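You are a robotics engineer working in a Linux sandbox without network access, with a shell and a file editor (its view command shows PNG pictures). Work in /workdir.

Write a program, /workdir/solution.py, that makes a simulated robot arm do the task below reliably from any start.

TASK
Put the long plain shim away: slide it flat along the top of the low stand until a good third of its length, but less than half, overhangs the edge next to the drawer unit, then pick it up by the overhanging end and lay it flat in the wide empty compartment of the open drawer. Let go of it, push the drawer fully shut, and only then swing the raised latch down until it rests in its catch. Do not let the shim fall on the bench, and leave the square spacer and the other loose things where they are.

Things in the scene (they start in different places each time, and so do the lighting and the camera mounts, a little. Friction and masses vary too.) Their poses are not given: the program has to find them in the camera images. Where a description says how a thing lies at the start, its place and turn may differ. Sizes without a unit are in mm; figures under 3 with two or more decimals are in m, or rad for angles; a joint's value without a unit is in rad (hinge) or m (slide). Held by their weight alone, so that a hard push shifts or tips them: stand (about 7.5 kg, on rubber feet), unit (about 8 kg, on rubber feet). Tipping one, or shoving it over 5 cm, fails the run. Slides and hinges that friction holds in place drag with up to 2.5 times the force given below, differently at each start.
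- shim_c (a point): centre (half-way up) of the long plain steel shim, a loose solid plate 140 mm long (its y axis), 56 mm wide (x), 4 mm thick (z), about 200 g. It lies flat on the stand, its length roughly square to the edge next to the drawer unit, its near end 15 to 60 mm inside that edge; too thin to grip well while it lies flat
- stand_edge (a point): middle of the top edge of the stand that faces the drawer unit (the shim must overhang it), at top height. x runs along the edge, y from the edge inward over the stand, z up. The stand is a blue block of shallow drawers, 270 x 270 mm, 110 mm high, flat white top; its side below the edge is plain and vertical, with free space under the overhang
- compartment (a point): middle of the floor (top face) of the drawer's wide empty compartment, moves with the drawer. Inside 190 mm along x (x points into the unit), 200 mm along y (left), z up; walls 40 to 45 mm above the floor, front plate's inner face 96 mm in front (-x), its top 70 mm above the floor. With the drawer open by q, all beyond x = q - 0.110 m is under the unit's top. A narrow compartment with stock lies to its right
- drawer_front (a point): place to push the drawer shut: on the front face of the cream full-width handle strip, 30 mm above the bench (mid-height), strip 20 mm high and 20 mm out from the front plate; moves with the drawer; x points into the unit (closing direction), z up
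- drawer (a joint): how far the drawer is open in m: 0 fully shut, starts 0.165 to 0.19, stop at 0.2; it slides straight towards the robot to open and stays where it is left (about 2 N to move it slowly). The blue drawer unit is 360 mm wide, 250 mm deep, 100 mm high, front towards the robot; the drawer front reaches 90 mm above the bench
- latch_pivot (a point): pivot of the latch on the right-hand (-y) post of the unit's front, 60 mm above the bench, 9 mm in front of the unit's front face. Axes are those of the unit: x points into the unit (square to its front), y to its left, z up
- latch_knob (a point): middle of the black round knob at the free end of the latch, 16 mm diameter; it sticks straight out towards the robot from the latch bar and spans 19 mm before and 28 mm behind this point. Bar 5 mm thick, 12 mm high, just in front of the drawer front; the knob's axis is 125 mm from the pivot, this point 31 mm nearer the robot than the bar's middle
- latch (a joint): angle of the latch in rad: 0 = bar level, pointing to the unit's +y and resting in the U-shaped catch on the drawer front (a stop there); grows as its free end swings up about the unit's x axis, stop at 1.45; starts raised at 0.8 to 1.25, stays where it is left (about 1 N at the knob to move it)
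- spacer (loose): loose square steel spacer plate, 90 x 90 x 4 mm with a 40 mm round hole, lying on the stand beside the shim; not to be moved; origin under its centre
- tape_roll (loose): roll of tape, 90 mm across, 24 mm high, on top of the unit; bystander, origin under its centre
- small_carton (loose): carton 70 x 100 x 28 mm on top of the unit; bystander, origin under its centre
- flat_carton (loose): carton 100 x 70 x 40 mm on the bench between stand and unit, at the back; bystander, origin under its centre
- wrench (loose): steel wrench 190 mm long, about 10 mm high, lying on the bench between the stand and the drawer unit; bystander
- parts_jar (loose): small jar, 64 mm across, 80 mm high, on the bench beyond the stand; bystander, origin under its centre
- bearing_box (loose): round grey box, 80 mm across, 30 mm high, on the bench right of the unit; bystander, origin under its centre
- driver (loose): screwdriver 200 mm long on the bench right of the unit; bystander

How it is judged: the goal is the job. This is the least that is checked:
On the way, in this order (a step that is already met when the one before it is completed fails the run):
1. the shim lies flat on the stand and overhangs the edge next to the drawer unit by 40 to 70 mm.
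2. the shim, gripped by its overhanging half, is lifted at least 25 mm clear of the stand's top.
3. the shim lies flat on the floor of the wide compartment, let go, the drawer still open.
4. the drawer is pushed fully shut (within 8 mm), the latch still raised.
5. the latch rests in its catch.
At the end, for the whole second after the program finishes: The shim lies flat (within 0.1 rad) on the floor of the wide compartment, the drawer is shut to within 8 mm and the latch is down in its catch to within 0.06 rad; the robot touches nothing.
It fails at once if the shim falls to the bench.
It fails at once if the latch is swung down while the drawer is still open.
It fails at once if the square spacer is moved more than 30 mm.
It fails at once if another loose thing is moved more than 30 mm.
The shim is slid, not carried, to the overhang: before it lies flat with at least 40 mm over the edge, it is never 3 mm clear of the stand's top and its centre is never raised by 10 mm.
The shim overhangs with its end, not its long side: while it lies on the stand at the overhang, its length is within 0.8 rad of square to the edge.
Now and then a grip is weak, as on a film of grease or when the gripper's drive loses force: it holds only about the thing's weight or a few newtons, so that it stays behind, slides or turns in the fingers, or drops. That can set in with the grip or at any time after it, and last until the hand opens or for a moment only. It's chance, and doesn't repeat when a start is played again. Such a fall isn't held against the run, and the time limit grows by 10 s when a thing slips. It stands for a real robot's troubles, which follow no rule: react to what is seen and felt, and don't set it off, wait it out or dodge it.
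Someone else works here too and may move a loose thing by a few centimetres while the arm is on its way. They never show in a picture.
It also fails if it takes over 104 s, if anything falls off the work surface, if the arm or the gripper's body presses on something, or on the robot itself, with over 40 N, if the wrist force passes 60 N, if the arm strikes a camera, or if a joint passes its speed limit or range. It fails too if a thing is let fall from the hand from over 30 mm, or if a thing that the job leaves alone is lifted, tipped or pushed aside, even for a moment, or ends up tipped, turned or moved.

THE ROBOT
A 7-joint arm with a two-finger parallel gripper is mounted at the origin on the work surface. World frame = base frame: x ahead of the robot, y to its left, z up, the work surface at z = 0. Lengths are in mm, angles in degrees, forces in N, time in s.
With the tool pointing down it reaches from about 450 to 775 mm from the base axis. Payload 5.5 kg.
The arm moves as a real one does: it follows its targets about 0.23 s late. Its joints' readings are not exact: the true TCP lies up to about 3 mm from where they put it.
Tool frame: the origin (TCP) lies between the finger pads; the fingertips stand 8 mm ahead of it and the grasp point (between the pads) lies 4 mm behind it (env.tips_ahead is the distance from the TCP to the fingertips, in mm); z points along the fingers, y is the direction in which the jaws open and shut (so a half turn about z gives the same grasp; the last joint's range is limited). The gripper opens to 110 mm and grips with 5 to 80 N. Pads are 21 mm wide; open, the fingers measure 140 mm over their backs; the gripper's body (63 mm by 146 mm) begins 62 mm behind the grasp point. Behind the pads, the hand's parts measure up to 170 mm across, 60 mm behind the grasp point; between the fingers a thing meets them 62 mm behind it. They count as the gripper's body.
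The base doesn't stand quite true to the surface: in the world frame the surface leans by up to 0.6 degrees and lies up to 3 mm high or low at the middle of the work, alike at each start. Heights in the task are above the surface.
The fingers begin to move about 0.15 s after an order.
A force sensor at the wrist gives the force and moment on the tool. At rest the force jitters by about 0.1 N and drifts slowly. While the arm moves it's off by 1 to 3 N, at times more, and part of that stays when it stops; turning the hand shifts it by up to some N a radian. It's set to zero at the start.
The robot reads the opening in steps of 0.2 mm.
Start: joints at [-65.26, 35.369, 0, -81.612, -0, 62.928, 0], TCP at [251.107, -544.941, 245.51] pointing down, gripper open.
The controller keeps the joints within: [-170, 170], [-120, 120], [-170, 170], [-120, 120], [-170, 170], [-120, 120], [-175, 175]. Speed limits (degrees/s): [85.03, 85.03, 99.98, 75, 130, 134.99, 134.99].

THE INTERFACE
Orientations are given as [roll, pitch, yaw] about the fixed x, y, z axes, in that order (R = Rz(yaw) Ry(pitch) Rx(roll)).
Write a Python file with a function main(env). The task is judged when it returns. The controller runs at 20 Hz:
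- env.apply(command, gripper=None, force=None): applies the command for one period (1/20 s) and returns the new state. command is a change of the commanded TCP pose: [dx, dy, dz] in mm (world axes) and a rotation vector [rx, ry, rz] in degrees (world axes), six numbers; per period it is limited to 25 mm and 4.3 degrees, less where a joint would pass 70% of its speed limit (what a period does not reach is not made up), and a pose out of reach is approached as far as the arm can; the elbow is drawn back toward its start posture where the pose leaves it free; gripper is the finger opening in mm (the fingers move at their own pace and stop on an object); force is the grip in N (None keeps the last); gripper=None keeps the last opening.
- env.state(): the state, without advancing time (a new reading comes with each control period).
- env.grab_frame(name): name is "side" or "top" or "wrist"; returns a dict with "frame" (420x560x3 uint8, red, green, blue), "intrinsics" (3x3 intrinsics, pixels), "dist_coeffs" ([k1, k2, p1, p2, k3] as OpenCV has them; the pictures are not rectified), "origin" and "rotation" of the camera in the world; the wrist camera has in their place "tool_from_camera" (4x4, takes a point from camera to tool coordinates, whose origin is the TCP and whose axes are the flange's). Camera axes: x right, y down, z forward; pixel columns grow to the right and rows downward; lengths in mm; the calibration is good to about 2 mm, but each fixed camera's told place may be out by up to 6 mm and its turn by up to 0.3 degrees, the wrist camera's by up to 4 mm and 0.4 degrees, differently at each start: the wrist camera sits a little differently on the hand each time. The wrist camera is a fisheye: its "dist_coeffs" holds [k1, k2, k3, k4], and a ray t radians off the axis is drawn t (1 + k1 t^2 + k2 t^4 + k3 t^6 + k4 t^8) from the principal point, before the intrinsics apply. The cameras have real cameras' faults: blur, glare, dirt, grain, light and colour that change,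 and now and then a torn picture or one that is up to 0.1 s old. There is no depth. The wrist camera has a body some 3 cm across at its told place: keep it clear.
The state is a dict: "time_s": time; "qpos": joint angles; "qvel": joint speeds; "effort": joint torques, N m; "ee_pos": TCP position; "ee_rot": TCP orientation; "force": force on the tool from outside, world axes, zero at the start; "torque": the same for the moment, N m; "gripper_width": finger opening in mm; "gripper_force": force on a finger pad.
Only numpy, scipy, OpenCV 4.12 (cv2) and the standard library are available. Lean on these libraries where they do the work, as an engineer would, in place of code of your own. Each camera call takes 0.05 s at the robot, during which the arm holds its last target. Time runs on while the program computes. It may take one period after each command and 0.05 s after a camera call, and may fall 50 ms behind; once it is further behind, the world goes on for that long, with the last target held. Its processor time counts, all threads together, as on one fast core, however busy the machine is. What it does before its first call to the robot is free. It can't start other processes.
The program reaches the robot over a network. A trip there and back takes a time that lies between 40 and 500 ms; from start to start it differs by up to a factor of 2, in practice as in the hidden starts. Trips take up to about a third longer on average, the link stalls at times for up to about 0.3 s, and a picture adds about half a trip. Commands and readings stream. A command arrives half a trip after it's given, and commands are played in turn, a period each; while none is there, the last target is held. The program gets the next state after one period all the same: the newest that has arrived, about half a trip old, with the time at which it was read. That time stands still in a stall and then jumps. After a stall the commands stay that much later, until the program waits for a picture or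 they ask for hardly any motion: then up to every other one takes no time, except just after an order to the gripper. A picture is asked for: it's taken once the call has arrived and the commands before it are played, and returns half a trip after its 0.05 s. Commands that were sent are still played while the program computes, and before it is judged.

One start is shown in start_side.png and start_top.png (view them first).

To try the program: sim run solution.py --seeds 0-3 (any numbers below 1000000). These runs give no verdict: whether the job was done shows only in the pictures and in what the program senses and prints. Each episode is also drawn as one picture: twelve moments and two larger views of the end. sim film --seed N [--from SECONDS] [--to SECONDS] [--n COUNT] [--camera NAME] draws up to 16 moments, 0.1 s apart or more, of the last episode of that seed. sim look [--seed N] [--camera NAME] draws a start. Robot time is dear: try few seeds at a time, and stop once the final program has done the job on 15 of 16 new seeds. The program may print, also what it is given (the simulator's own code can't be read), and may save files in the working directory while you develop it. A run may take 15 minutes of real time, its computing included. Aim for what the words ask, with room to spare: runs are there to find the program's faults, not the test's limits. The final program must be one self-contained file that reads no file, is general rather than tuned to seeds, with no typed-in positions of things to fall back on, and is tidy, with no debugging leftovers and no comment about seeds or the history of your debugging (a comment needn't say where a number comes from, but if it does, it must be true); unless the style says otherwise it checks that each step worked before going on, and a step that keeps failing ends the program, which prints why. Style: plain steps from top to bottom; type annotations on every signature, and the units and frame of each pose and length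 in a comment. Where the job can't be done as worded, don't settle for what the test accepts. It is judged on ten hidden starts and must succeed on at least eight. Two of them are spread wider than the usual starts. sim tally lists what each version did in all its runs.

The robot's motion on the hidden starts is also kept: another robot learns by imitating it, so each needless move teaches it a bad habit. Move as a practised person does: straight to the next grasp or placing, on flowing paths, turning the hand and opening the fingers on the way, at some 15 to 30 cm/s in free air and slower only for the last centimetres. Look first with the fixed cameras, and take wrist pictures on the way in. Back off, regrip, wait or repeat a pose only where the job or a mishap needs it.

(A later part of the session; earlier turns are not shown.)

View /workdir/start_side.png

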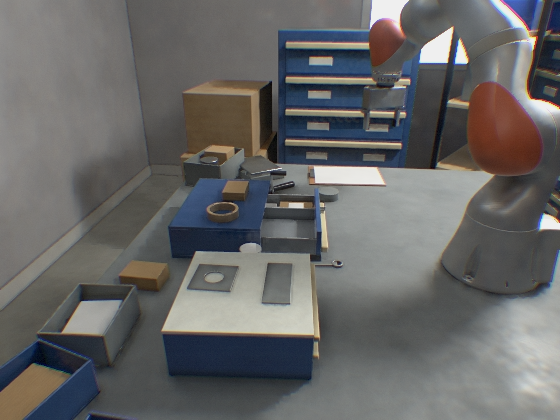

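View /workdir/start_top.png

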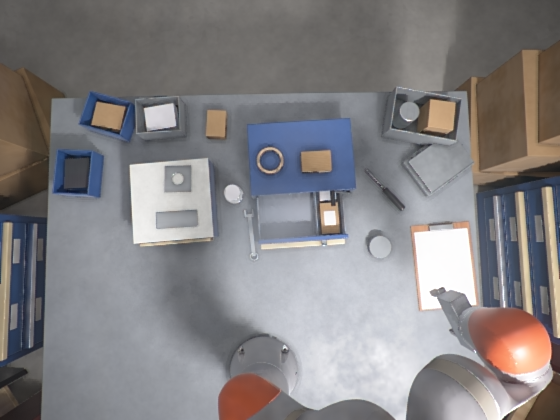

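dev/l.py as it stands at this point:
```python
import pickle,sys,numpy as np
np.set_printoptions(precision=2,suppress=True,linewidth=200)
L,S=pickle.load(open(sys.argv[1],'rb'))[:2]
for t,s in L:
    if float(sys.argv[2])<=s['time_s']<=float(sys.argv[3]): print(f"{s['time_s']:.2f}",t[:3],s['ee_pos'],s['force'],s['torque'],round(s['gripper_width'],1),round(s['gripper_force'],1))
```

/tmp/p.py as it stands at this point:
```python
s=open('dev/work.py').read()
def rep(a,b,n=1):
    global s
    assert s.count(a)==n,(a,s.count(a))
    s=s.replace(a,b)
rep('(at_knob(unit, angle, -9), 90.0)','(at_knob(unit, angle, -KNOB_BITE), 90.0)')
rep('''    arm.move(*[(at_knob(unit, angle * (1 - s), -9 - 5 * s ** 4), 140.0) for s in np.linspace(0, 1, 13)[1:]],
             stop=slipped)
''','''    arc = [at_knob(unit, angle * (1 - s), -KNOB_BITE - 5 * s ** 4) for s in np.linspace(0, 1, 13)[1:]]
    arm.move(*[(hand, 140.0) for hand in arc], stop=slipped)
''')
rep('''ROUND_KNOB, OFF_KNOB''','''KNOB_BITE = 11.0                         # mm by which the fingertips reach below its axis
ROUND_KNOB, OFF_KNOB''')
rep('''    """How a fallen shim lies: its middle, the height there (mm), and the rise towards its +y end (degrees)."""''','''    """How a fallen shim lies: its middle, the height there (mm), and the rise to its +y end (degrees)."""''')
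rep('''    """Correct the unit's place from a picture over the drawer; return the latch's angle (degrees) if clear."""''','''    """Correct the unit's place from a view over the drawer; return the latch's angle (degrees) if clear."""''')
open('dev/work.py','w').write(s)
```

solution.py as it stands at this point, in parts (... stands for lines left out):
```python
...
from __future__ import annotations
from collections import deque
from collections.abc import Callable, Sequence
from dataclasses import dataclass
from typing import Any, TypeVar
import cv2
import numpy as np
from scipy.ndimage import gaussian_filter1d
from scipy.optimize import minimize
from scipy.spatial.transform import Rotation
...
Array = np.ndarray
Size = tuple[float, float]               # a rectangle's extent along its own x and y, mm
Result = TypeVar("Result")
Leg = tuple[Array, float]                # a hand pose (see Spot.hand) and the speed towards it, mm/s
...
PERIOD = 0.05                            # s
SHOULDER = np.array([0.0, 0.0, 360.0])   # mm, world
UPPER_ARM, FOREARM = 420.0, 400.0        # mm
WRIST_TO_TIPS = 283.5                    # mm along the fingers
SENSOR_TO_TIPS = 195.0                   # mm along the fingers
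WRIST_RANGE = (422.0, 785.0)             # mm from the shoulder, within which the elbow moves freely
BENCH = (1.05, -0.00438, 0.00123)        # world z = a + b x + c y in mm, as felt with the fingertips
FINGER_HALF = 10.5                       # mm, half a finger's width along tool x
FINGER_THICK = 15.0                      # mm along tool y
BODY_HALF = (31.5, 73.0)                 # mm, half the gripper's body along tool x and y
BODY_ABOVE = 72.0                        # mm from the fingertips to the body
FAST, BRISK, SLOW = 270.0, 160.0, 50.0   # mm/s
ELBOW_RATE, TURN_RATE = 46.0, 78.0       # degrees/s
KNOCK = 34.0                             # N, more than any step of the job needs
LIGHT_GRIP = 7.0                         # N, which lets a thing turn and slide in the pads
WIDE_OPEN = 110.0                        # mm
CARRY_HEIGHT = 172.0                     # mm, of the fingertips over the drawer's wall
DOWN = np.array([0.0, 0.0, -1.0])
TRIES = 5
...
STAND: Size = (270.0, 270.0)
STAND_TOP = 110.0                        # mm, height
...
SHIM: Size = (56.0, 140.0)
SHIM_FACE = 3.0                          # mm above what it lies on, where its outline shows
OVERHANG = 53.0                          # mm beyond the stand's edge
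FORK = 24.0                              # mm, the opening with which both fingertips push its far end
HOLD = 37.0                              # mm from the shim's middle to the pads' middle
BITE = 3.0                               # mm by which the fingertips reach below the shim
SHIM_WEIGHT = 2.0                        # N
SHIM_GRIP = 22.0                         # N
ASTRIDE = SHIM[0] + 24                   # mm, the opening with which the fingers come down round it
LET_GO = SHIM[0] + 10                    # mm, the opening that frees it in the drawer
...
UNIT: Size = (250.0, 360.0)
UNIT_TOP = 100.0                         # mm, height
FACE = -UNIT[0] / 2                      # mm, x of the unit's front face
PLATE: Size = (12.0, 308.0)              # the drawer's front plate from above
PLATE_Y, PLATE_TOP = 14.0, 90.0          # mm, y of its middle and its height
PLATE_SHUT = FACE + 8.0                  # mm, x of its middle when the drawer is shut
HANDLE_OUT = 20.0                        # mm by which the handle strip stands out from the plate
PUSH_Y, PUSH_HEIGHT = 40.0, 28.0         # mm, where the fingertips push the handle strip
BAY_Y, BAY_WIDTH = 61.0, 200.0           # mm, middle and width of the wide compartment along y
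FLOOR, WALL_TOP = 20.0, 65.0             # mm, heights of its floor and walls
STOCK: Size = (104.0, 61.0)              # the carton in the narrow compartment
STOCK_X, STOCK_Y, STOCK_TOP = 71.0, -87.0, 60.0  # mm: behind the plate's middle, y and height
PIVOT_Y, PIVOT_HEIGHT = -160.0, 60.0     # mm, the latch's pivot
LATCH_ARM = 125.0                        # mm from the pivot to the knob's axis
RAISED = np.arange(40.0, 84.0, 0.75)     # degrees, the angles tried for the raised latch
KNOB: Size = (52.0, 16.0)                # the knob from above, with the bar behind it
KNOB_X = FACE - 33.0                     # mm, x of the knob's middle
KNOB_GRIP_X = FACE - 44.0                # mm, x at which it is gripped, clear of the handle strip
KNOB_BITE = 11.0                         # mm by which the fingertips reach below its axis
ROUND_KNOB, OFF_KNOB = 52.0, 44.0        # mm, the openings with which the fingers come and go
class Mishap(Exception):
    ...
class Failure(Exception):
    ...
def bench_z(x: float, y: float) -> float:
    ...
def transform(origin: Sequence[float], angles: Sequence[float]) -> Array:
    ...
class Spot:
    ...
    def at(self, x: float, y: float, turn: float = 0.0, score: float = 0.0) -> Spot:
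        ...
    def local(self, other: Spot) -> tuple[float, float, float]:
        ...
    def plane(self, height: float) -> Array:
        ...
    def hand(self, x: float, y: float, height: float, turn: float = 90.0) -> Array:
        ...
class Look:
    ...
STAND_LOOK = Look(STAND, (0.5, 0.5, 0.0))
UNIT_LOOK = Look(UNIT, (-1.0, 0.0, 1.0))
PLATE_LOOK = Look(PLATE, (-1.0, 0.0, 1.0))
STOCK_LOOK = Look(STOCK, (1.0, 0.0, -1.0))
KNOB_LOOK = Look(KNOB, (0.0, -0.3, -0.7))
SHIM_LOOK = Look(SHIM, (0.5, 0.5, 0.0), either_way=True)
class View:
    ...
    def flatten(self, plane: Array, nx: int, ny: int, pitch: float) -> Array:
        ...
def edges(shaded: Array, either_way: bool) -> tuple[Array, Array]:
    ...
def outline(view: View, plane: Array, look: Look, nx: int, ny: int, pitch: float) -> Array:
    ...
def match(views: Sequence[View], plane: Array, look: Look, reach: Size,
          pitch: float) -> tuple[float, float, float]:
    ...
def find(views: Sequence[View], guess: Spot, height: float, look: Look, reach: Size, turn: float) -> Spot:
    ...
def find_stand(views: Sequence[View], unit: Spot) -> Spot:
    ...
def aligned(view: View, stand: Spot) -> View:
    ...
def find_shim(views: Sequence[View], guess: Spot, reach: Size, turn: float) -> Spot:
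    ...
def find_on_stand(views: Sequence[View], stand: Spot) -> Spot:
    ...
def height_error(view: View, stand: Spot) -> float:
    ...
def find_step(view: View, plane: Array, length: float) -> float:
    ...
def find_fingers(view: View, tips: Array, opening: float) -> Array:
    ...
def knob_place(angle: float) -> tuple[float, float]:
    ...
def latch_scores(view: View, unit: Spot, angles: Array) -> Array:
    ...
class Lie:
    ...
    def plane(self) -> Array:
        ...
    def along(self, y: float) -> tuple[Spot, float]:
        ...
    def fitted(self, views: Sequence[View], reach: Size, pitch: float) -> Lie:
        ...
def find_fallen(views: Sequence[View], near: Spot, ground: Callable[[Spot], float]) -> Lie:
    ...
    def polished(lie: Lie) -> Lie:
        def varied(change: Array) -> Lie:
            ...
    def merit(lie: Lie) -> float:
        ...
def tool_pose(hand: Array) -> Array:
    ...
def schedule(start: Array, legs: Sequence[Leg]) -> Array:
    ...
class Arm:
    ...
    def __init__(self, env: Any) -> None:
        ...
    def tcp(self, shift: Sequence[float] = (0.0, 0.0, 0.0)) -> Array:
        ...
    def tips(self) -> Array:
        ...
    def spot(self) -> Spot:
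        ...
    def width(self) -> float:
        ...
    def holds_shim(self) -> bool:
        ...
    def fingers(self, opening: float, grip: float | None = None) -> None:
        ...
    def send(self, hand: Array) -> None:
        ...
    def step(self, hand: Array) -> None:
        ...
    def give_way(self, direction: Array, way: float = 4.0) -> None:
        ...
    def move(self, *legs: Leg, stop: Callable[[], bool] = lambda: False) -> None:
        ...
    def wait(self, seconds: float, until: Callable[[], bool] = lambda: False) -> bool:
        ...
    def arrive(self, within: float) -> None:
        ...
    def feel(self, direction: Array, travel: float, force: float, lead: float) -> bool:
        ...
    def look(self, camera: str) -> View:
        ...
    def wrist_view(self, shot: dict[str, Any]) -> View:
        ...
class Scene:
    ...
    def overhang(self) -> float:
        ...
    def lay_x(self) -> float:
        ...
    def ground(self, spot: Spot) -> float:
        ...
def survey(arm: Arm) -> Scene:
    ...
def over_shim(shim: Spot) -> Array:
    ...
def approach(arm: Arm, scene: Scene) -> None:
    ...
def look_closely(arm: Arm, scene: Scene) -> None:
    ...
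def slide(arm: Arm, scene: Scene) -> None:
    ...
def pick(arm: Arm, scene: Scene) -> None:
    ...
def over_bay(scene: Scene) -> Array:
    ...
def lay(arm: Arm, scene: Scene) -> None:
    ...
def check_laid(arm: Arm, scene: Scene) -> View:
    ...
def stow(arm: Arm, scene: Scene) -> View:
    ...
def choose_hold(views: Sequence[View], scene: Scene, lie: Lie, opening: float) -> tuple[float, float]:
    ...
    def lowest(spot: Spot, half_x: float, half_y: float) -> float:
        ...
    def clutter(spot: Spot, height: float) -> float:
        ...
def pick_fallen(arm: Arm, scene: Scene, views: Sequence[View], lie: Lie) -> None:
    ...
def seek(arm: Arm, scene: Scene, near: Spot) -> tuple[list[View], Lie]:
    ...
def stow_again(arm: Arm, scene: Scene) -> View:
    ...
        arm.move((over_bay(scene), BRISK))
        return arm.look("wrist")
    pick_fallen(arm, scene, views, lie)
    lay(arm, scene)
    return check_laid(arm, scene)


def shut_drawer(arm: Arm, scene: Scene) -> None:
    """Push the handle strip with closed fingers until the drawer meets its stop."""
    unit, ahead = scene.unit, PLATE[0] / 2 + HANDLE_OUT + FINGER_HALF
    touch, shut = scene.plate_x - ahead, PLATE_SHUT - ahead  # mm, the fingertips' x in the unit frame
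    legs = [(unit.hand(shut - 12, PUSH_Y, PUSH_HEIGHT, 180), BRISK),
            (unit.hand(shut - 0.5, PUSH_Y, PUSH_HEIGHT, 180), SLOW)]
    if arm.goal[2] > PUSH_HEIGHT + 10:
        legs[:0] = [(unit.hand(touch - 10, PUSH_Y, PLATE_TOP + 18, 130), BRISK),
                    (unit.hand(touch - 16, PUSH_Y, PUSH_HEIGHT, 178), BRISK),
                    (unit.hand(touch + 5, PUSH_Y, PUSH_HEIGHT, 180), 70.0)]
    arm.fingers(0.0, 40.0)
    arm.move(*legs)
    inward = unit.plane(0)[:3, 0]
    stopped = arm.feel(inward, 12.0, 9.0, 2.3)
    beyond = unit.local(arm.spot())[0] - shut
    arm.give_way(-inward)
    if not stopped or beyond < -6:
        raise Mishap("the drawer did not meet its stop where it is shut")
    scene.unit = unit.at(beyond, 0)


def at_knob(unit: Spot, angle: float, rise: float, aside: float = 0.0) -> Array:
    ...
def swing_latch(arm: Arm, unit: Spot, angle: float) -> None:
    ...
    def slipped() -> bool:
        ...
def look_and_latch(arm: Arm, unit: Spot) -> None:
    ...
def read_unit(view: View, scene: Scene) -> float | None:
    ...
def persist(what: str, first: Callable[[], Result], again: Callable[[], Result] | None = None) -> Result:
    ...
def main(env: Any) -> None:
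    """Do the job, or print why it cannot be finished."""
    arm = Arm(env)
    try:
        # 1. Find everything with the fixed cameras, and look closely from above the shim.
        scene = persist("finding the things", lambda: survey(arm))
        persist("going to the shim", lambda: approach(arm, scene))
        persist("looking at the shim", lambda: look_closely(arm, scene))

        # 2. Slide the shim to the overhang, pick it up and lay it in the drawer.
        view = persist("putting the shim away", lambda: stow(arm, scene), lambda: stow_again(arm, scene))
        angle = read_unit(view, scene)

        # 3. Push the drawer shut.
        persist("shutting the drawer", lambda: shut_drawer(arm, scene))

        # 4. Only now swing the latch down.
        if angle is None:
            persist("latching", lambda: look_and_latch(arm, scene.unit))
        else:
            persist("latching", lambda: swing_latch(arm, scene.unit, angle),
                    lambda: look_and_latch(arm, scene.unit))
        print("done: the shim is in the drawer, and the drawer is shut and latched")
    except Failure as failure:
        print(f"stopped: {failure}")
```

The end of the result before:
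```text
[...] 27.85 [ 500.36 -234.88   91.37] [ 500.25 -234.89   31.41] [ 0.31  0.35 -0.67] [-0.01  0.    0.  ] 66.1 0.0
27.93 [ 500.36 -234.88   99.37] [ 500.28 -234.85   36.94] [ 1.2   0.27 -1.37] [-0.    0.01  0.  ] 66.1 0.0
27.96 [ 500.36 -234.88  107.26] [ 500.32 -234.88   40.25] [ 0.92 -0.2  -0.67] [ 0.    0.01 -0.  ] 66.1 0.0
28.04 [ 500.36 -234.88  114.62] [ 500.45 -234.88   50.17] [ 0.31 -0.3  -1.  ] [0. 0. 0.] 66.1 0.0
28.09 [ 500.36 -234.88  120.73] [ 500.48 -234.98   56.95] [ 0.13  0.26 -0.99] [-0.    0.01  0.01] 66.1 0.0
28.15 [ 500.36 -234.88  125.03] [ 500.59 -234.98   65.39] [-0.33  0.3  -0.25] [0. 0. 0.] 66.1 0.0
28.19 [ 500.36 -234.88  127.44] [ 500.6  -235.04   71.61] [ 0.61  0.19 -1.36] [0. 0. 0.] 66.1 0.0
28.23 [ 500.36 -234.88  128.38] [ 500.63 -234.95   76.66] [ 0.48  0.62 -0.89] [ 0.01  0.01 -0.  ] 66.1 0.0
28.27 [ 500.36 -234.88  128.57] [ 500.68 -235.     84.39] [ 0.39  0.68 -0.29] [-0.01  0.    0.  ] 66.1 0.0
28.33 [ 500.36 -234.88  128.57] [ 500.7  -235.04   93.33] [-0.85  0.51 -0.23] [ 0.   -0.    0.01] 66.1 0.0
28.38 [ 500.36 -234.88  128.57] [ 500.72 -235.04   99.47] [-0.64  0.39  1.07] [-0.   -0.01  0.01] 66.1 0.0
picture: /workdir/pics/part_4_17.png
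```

```bash
cd /workdir && cat > /tmp/s.py <<'EOF'
import pickle,glob,numpy as np,itertools
for i in range(36):
    try: L=pickle.load(open(f'data/r{i}.pkl','rb'))[0]
    except Exception as e: continue
    seq=[(round(x[-1]['gripper_force']),x[-1]['time_s'],round(x[-1]['gripper_width'])) for x in L]
    out=[]
    for k,g in itertools.groupby(seq,key=lambda a:a[0]):
        g=list(g)
        if k>0 and len(g)>2: out.append(f'{k}N@{g[0][1]:.1f}+{len(g)/20:.1f}w{g[-1][2]}')
    print(i,' '.join(out))
EOF
python3 /tmp/s.py
```

View /workdir/pics/part_4_17.png

```text
0 22N@11.2+3.6w56 20N@14.8+0.1w56 2N@18.9+1.1w0 1N@20.0+0.8w0 1N@20.8+0.8w0 9N@22.1+0.2w0
1 22N@11.8+0.3w56 17N@12.2+0.2w56 22N@12.4+3.6w56 20N@16.0+0.1w56 3N@19.7+0.8w0 2N@20.6+1.6w0 15N@23.2+0.1w52 9N@23.6+0.1w52
2 22N@11.8+4.2w56 20N@16.0+0.1w56 2N@19.8+0.6w0 2N@20.5+0.5w0 1N@21.0+1.1w0 7N@24.8+1.9w17
3 22N@11.8+4.1w56 20N@15.9+0.2w56 1N@16.1+0.3w66 2N@19.6+1.0w0 1N@20.6+0.7w0 1N@21.4+1.9w0 7N@25.9+2.4w16 20N@28.2+0.1w15
4 22N@11.9+4.2w56 20N@16.1+0.1w56 2N@16.3+0.3w66 3N@20.0+0.5w0 3N@20.5+0.2w0 2N@20.7+3.0w0 7N@26.2+1.8w17 20N@28.0+0.1w15
5 22N@11.5+3.2w56 20N@14.7+0.1w56 2N@18.6+1.0w0 1N@19.6+0.8w0 2N@20.3+0.1w0 1N@20.5+0.4w0 2N@20.9+0.1w0 1N@21.0+0.4w0 7N@24.2+2.5w16 20N@26.6+0.1w15
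6 22N@11.6+4.0w56 2N@19.5+0.8w0 1N@20.3+1.1w0 7N@23.9+2.5w16
7 22N@12.3+4.0w56 2N@20.3+0.8w0 2N@21.2+0.2w0 1N@21.4+1.4w0 7N@25.5+2.9w16
8 22N@12.8+4.5w56 3N@21.1+0.5w0 2N@21.5+1.6w0 7N@25.8+3.0w16
9 22N@12.1+4.0w56 3N@19.9+0.2w0 2N@20.1+2.6w0 7N@25.5+2.9w16
10 
11 22N@12.1+3.9w56 2N@19.9+1.0w0 1N@20.9+1.1w0 7N@24.8+2.8w21
12 22N@12.7+4.5w56 2N@20.8+1.1w0 1N@21.9+0.7w0 4N@22.6+0.1w0 7N@25.3+2.0w18
13 22N@11.6+1.6w56 5N@13.2+0.1w56
14 22N@12.3+1.9w56 5N@14.2+0.1w56
15 22N@11.8+1.4w56 5N@13.2+0.3w56 1N@13.6+0.2w56
16 22N@12.1+1.4w56 5N@13.4+0.2w56 3N@13.8+0.3w56
17 22N@11.6+0.6w56 5N@12.2+0.1w56
18 22N@11.3+1.9w56 5N@13.3+0.1w56 2N@27.2+1.1w0 1N@28.3+0.4w0 7N@28.9+0.2w0 7N@31.4+3.0w17
19 22N@11.5+1.4w56 5N@12.9+0.2w56 22N@25.5+3.9w56 2N@33.4+1.0w0 1N@34.4+0.8w0 1N@35.2+0.2w0 7N@38.3+2.8w16
20 22N@11.9+1.7w56 5N@13.6+0.1w56 22N@26.2+4.7w55 2N@31.0+0.3w66 3N@34.8+0.5w0 2N@35.3+0.1w0 2N@35.5+1.4w0 7N@37.1+0.1w0 8N@37.3+0.2w0 7N@39.7+2.2w19
21 22N@11.6+0.6w56 5N@12.2+0.1w56 22N@18.4+4.2w56 3N@26.5+0.6w0 3N@27.2+0.5w0 2N@27.7+0.8w0 3N@28.5+0.1w0 10N@29.1+0.1w0 7N@31.5+2.9w17
22 5N@11.4+0.4w56 4N@11.8+0.2w56 3N@12.0+0.1w56 2N@12.1+0.6w56 1N@12.7+0.1w56 22N@28.1+4.6w56 2N@36.5+0.8w0 1N@37.4+0.9w0 7N@43.1+2.1w16
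23 2N@11.3+1.1w56 1N@12.5+0.4w56 22N@17.0+4.0w56 2N@24.9+0.8w0 1N@25.6+0.7w0 6N@26.5+0.1w0 7N@29.1+3.0w17
24 22N@11.0+4.0w56 3N@18.7+1.1w0 2N@19.8+1.3w0 7N@23.5+1.7w21
25 22N@11.6+4.5w56 1N@16.1+0.3w66 2N@19.7+1.0w0 1N@20.7+0.7w0 7N@24.3+2.5w17
26 22N@10.9+2.5w56 22N@13.4+1.5w56 2N@18.6+2.0w0 7N@23.2+2.4w19
27 22N@12.2+4.3w56 3N@20.4+0.9w0 2N@21.3+1.1w0 6N@22.6+0.1w0 7N@25.0+2.4w18
28 22N@11.2+3.9w56 3N@19.0+0.9w0 2N@20.0+1.4w0 7N@24.2+2.9w16
29 22N@12.2+4.5w56 2N@16.6+0.3w66 2N@20.3+1.9w0 7N@27.2+2.5w17
30 22N@11.0+4.0w56 3N@18.7+1.1w0 2N@19.8+1.1w0 7N@23.5+1.8w22
31 22N@12.0+4.0w56 2N@19.8+1.1w0 1N@21.0+0.7w0 11N@22.1+0.2w0 7N@24.5+2.8w16
32 22N@12.2+4.5w56 2N@20.4+1.0w0 1N@21.4+0.7w0 3N@22.1+0.1w0 7N@24.9+2.5w16
33 22N@11.1+4.1w55 3N@18.8+1.0w0 2N@19.8+1.2w0 7N@23.6+1.8w20
34 22N@11.5+0.6w56 5N@12.1+0.1w56 22N@17.1+1.7w56 22N@22.9+4.5w56 1N@27.4+0.3w66 2N@30.9+1.0w0 1N@32.0+0.7w0 1N@32.8+0.1w0 7N@35.7+2.7w16 6N@38.4+0.1w15
35 22N@11.0+0.2w56 9N@11.2+0.4w56 22N@17.1+0.2w56 5N@17.4+0.4w56 22N@23.4+1.6w56 5N@25.0+2.5w56 2N@31.5+2.2w0 4N@33.8+0.1w0 7N@36.5+2.6w16
```

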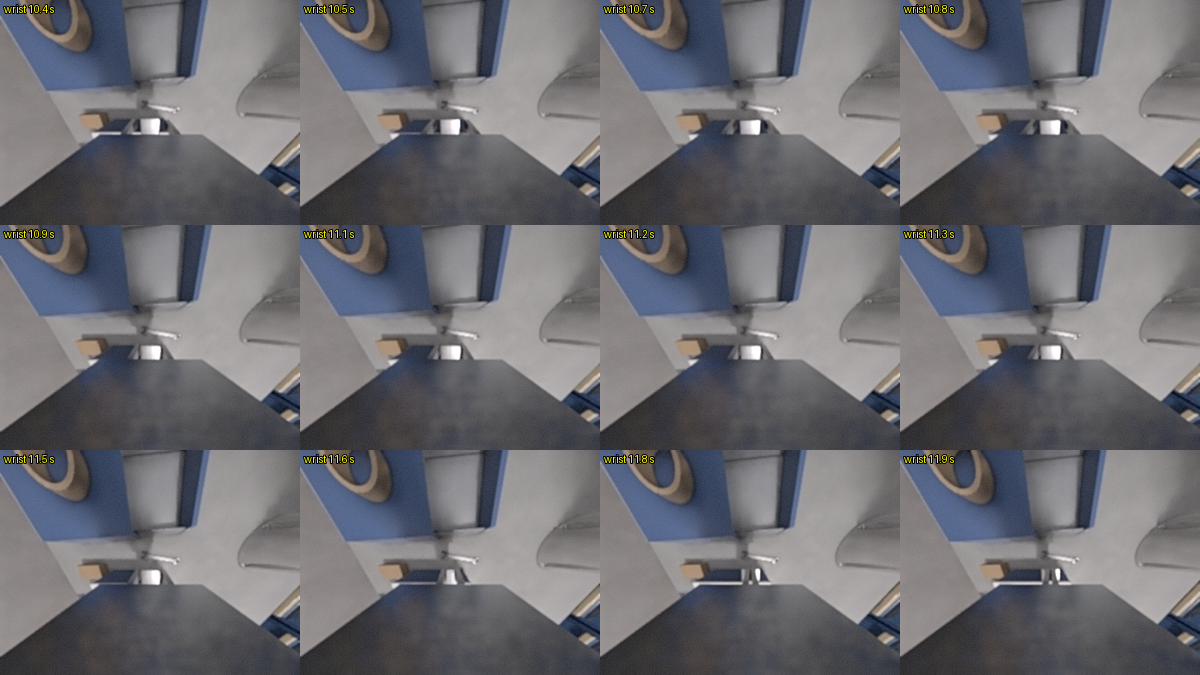

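```bash
cd /workdir && grep -v '#DBG' dev/work.py > solution.py && awk 'length>110{print FNR": "length}' solution.py; python3 -m pyflakes solution.py 2>&1 | head; md5sum solution.py; sim run solution.py --seeds 100-103
```

```text
d205c72b856d8d6e2c4cf206b137214d  solution.py
seed 100: ran (28.72 s, 0.34 s of it while the program computed)
  peaks (forces smoothed over 0.04 s; joint_speed as a share of its limit): {'wrist_N': 26.35, 'joint_speed': 0.42}
  printed:
    done: the shim is in the drawer, and the drawer is shut and latched
seed 101: ran (27.57 s, 0.35 s of it while the program computed)
  peaks (forces smoothed over 0.04 s; joint_speed as a share of its limit): {'wrist_N': 21.77, 'joint_speed': 0.42}
  printed:
    done: the shim is in the drawer, and the drawer is shut and latched
seed 102: ran (28.12 s, 0.34 s of it while the program computed)
  peaks (forces smoothed over 0.04 s; joint_speed as a share of its limit): {'wrist_N': 30.79, 'joint_speed': 0.42}
  printed:
    done: the shim is in the drawer, and the drawer is shut and latched
seed 103: ran (28.83 s, 0.35 s of it while the program computed)
  peaks (forces smoothed over 0.04 s; joint_speed as a share of its limit): {'wrist_N': 27.42, 'joint_speed': 0.41}
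  printed:
    done: the shim is in the drawer, and the drawer is shut and latched
seed 100 drawn, picture: /workdir/pics/film_52_100.png
seed 101 drawn, picture: /workdir/pics/film_52_101.png
seed 102 drawn, picture: /workdir/pics/film_52_102.png
seed 103 drawn, picture: /workdir/pics/film_52_103.png
4 run
```

```bash
cd /workdir && cat > dev/ends.py <<'EOF'
import sys,glob,cv2,numpy as np
rows=[]
for s in sys.argv[1:]:
    f=max(glob.glob(f'pics/film_*_{s}.png'),key=lambda p:int(p.split('_')[1])); im=cv2.imread(f)
    a=cv2.resize(im[:225,:300],(480,360)); b=cv2.resize(im[450:675,900:],(480,360),interpolation=cv2.INTER_CUBIC)
    c=cv2.resize(im[675:],(960,360),interpolation=cv2.INTER_AREA)
    r=np.hstack([a,b,c]); cv2.putText(r,s,(5,50),0,1,(0,255,255),2); rows.append(r)
cv2.imwrite('pics/ends.png',np.vstack(rows))
EOF
python3 dev/ends.py 100 101 102 103
```

View /workdir/pics/ends.png

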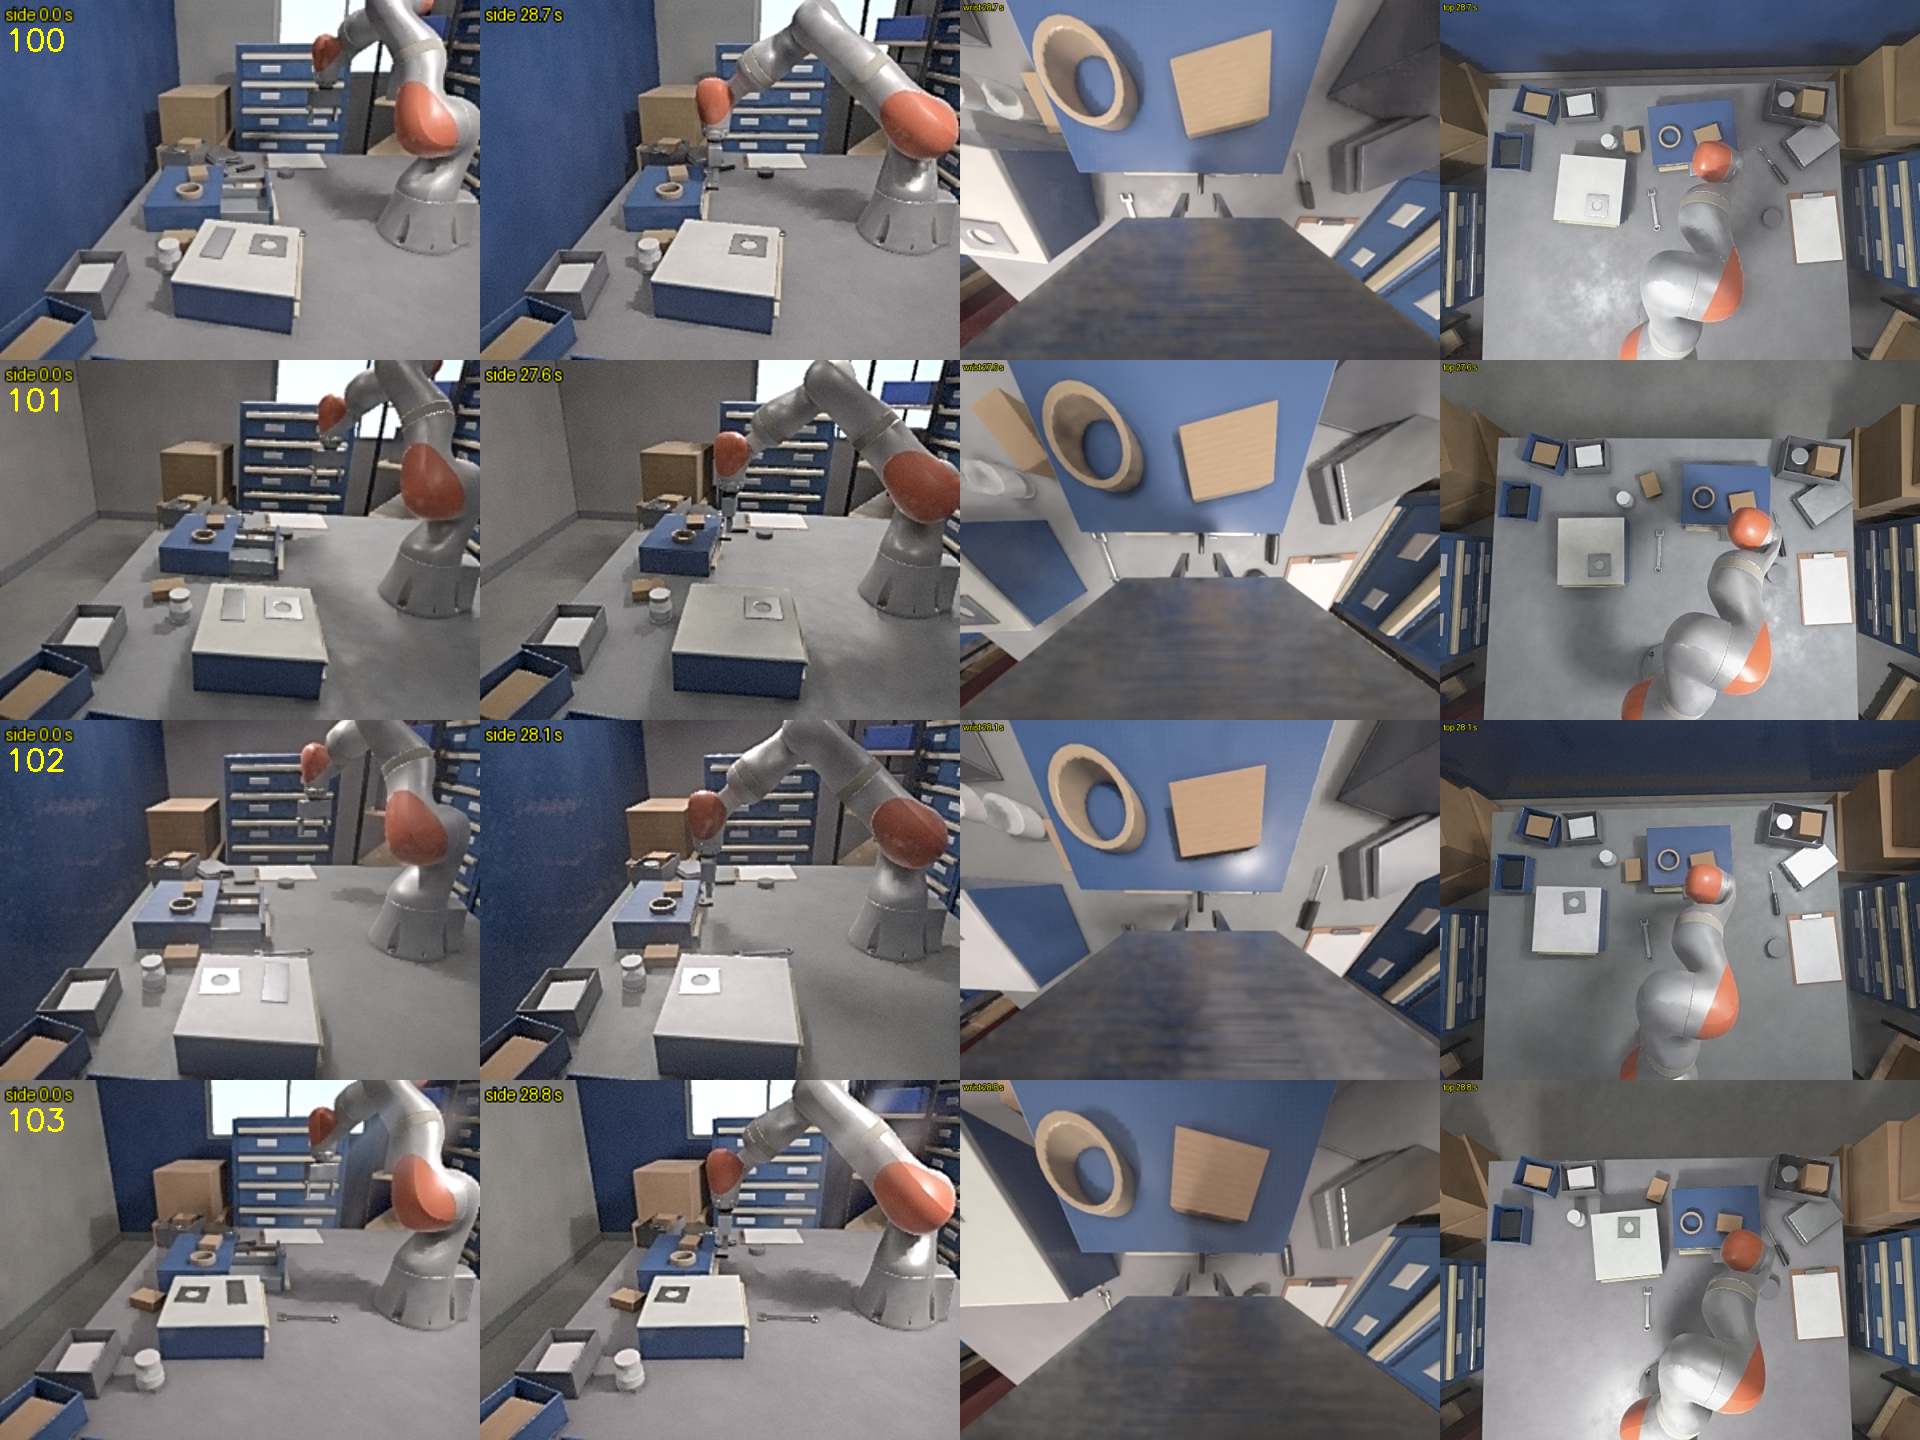

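```bash
cd /workdir && cat > /tmp/s.py <<'EOF'
import pickle,numpy as np
for i in [5,6,7,8,9,11,12,18,19,20,21,22,23,24,25,26,27,28,29,30,31,32,33,34,35]:
    L=pickle.load(open(f'data/r{i}.pkl','rb'))[0]
    F=np.array([x[-1]['force'] for x in L]); n=np.linalg.norm(F,axis=1); k=n.argmax()
    g=np.array([x[0] for x in L]); p=np.array([x[-1]['ee_pos'] for x in L])
    w=slice(max(k-25,0),k+1)
    print(i,round(L[k][-1]['time_s'],1),F[k].round(1),'goal max x - pos',round(g[w,0].max()-p[k,0],2),'z',round(p[k,2]))
EOF
python3 /tmp/s.py; python3 dev/l.py data/r32.pkl 21.2 23.0
```

```text
5 26.7 [-6.9  2.1 32.4] goal max x - pos -0.41 z 42
6 21.6 [-19.4  -2.3  10. ] goal max x - pos 1.91 z 34
7 23.3 [-23.3   0.8  14.3] goal max x - pos 1.86 z 34
8 23.5 [-20.3  -5.   12.5] goal max x - pos 1.95 z 34
9 23.2 [-21.4  -0.9  15.2] goal max x - pos 2.0 z 34
11 22.6 [-22.8  -0.7  12.5] goal max x - pos 1.94 z 34
12 23.1 [-23.8   0.9  16.8] goal max x - pos 1.95 z 34
18 32.5 [-7.6 14.4 12. ] goal max x - pos 1.18 z 118
19 36.0 [-22.8  -0.3  13.3] goal max x - pos 1.96 z 34
20 37.5 [-19.3   2.6  13.9] goal max x - pos 1.92 z 34
21 29.2 [-19.8   4.3  14.5] goal max x - pos 1.99 z 34
22 38.7 [-20.9  -2.1  13.1] goal max x - pos 1.93 z 34
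23 26.7 [-16.8  -2.4   9.8] goal max x - pos 2.03 z 34
24 21.4 [-20.1   2.   12.9] goal max x - pos 2.0 z 34
25 21.9 [-19.6  -1.7  11.6] goal max x - pos 1.96 z 34
26 21.0 [-20.1  -3.4  10.6] goal max x - pos 1.99 z 34
27 22.8 [-19.2  -3.4   9.3] goal max x - pos 2.06 z 34
28 21.7 [-19.7  -3.1  11.5] goal max x - pos 1.95 z 34
29 22.7 [-18.6  -3.1  11.3] goal max x - pos 1.96 z 34
30 21.3 [-21.    2.2  13. ] goal max x - pos 1.96 z 34
31 22.1 [-24.3  -1.2  14.5] goal max x - pos 1.95 z 34
32 22.5 [-22.9   1.   16. ] goal max x - pos 1.91 z 34
33 21.4 [-20.3   2.2  12.6] goal max x - pos 1.97 z 34
34 33.2 [-18.7  -2.1  11. ] goal max x - pos 1.93 z 34
35 34.2 [-21.3  -3.4  11.4] goal max x - pos 1.91 z 34
21.21 [610.77 -93.26  34.26] [552.51 -88.94  34.41] [-4.02  0.84  3.93] [ 0.16  0.62 -0.03] 0.4 1.7
21.25 [613.12 -93.44  34.25] [559.03 -89.45  34.36] [-3.98  0.28  4.27] [ 0.17  0.6  -0.04] 0.4 1.7
21.29 [614.87 -93.58  34.24] [565.62 -89.95  34.37] [-3.8   0.5   3.75] [ 0.16  0.59 -0.03] 0.4 1.6
21.34 [616.02 -93.67  34.24] [573.33 -90.56  34.3 ] [-4.04  1.05  4.73] [ 0.15  0.54 -0.04] 0.4 1.6
21.39 [616.61 -93.72  34.23] [580.72 -91.14  34.26] [-2.77  1.83  3.89] [ 0.13  0.48 -0.03] 0.4 1.4
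21.45 [616.81 -93.73  34.23] [588.69 -91.75  34.33] [-1.46  0.92  3.33] [ 0.08  0.41 -0.03] 0.4 1.3
21.48 [616.84 -93.74  34.23] [592.72 -92.05  34.28] [-1.17  0.41  2.74] [ 0.04  0.42 -0.03] 0.4 1.3
21.53 [616.84 -93.74  34.23] [598.05 -92.48  34.23] [-1.74 -0.1   1.99] [-0.    0.39 -0.03] 0.4 1.2
21.60 [616.84 -93.74  34.23] [603.86 -92.9   34.21] [-2.27 -1.31  2.04] [-0.06  0.36 -0.04] 0.4 1.1
21.65 [616.84 -93.74  34.23] [607.31 -93.2   34.22] [-2.1  -1.09  2.6 ] [-0.1   0.38 -0.04] 0.4 1.1
21.70 [616.84 -93.74  34.23] [609.97 -93.37  34.21] [-2.03 -1.21  2.11] [-0.14  0.37 -0.03] 0.4 1.1
21.75 [616.84 -93.74  34.23] [612.04 -93.53  34.21] [-2.05 -1.23  1.64] [-0.17  0.38 -0.04] 0.4 1.1
21.80 [616.84 -93.74  34.23] [613.44 -93.64  34.15] [-2.24 -1.32  1.95] [-0.2   0.4  -0.05] 0.4 1.1
21.84 [616.84 -93.74  34.23] [614.37 -93.74  34.19] [-2.27 -1.37  1.82] [-0.22  0.41 -0.05] 0.4 1.1
21.90 [616.84 -93.74  34.23] [615.19 -93.76  34.17] [-2.34 -1.24  1.54] [-0.23  0.44 -0.05] 0.4 1.2
21.94 [617.49 -93.79  34.23] [615.6  -93.78  34.19] [-2.19 -1.3   1.83] [-0.24  0.45 -0.05] 0.4 1.2
21.99 [617.9  -93.82  34.23] [615.97 -93.83  34.19] [-2.5  -1.05  1.6 ] [-0.25  0.45 -0.05] 0.4 1.2
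22.06 [618.27 -93.85  34.23] [616.07 -93.83  34.15] [-5.78 -0.79  3.43] [-0.21  1.08 -0.08] 0.4 2.8
22.10 [618.37 -93.86  34.23] [616.13 -93.86  34.16] [-6.49 -0.77  3.91] [-0.2   1.22 -0.09] 0.4 3.2
22.13 [618.43 -93.86  34.23] [616.14 -93.85  34.15] [-6.83 -0.77  4.21] [-0.19  1.28 -0.09] 0.4 3.3
22.18 [618.44 -93.86  34.23] [616.17 -93.87  34.16] [-7.49 -0.79  4.59] [-0.18  1.39 -0.1 ] 0.4 3.6
22.26 [618.46 -93.86  34.23] [616.24 -93.82  34.14] [-9.76 -0.49  5.82] [-0.14  1.82 -0.12] 0.4 4.8
22.30 [612.23 -93.51  34.14] [616.29 -93.86  34.12] [-12.05  -0.1    7.28] [-0.1   2.26 -0.14] 0.4 5.9
22.32 [612.12 -93.5   34.29] [616.29 -93.84  34.1 ] [-13.96   0.     8.64] [-0.06  2.59 -0.15] 0.4 6.8
22.37 [611.64 -93.46  34.93] [616.34 -93.91  34.05] [-16.7    0.47  10.68] [-0.    3.1  -0.17] 0.4 8.2
22.45 [610.51 -93.35  36.43] [616.44 -93.9   34.07] [-20.89   0.82  14.2 ] [ 0.08  3.92 -0.18] 0.4 10.4
22.49 [608.64 -93.19  38.99] [616.49 -93.85  34.05] [-22.45   1.15  15.23] [ 0.12  4.21 -0.18] 0.4 11.2
22.54 [606.3  -92.97  42.93] [616.55 -93.89  34.05] [-22.85   0.97  16.01] [ 0.12  4.33 -0.18] 0.4 11.6
22.61 [604.01 -92.77  48.72] [616.13 -93.85  34.03] [-8.19 -0.68  6.23] [-0.14  1.57 -0.1 ] 0.4 4.2
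22.66 [602.28 -92.61  56.75] [615.72 -93.75  34.17] [ 0.44 -0.03 -0.1 ] [ 0.01 -0.04 -0.  ] 0.4 0.0
22.71 [601.28 -92.52  67.09] [614.83 -93.68  34.33] [-0.13  0.07 -0.47] [ 0.01 -0.01 -0.  ] 3.6 0.0
22.75 [600.87 -92.48  79.3 ] [613.91 -93.59  34.65] [-0.06 -0.29 -0.5 ] [ 0.   -0.01 -0.01] 14.8 0.0
22.79 [600.76 -92.74  92.4 ] [612.91 -93.53  35.24] [ 0.12 -0.3  -0.14] [ 0.01 -0.02  0.  ] 29.6 0.0
22.84 [600.66 -94.01 105.35] [611.52 -93.42  36.48] [ 0.41 -0.2  -1.02] [ 0.01 -0.01  0.  ] 43.9 0.0
22.90 [600.41 -97.15 117.49] [609.56 -93.21  39.03] [ 0.46 -0.1  -1.1 ] [ 0.02 -0.    0.01] 49.7 0.0
22.96 [ 599.98 -102.65  128.61] [607.55 -93.11  43.24] [ 0.27  0.24 -1.58] [ 0.01  0.01 -0.  ] 51.3 0.0
23.00 [ 599.38 -110.32  138.78] [606.15 -92.98  47.5 ] [ 0.92 -0.38 -0.93] [ 0.02  0.02 -0.  ] 51.7 0.0
```

```bash
cd /workdir && cat > /tmp/p.py <<'EOF'
s=open('dev/work.py').read()
def rep(a,b,n=1):
    global s
    assert s.count(a)==n,(a,s.count(a))
    s=s.replace(a,b)
rep('''def shut_drawer(arm: Arm, scene: Scene) -> None:
    """Push the handle strip with closed fingers until the drawer meets its stop."""''','''def shut_drawer(arm: Arm, scene: Scene, short: float) -> None:
    """Push the handle strip with closed fingers, and from `short` mm before the stop feel for it."""''')
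rep('shut - 0.5, PUSH_Y','shut - short, PUSH_Y')
rep('arm.feel(inward, 12.0, 9.0, 2.3)','arm.feel(inward, short + 12, 9.0, 2.1)')
rep('lambda: shut_drawer(arm, scene))','lambda: shut_drawer(arm, scene, 0.8), lambda: shut_drawer(arm, scene, 8.0))')
rep('''        persist("shutting the drawer", lambda: shut_drawer(arm, scene, 0.8), lambda''','''        persist("shutting the drawer", lambda: shut_drawer(arm, scene, 0.8),
                lambda''')
open('dev/work.py','w').write(s)
EOF
python3 /tmp/p.py; grep -v '#DBG' dev/work.py > solution.py; md5sum solution.py; sim run solution.py --seeds 104-107 | grep -v drawn; python3 dev/ends.py 104 105 106 107
```

View /workdir/pics/ends.png

```text
4001130b684964a2f7f8801f6d921e38  solution.py
seed 104: ran (29.28 s, 0.34 s of it while the program computed)
  peaks (forces smoothed over 0.04 s; joint_speed as a share of its limit): {'wrist_N': 22.41, 'joint_speed': 0.42}
  printed:
    done: the shim is in the drawer, and the drawer is shut and latched
seed 105: ran (30.27 s, 0.36 s of it while the program computed)
  peaks (forces smoothed over 0.04 s; joint_speed as a share of its limit): {'wrist_N': 20.71, 'joint_speed': 0.43}
  printed:
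    done: the shim is in the drawer, and the drawer is shut and latched
seed 106: ran (28.76 s, 0.38 s of it while the program computed)
  peaks (forces smoothed over 0.04 s; joint_speed as a share of its limit): {'wrist_N': 24.56, 'joint_speed': 0.42}
  printed:
    done: the shim is in the drawer, and the drawer is shut and latched
seed 107: ran (28.96 s, 0.35 s of it while the program computed)
  peaks (forces smoothed over 0.04 s; joint_speed as a share of its limit): {'wrist_N': 22.51, 'joint_speed': 0.42}
  printed:
    done: the shim is in the drawer, and the drawer is shut and latched
4 run
```

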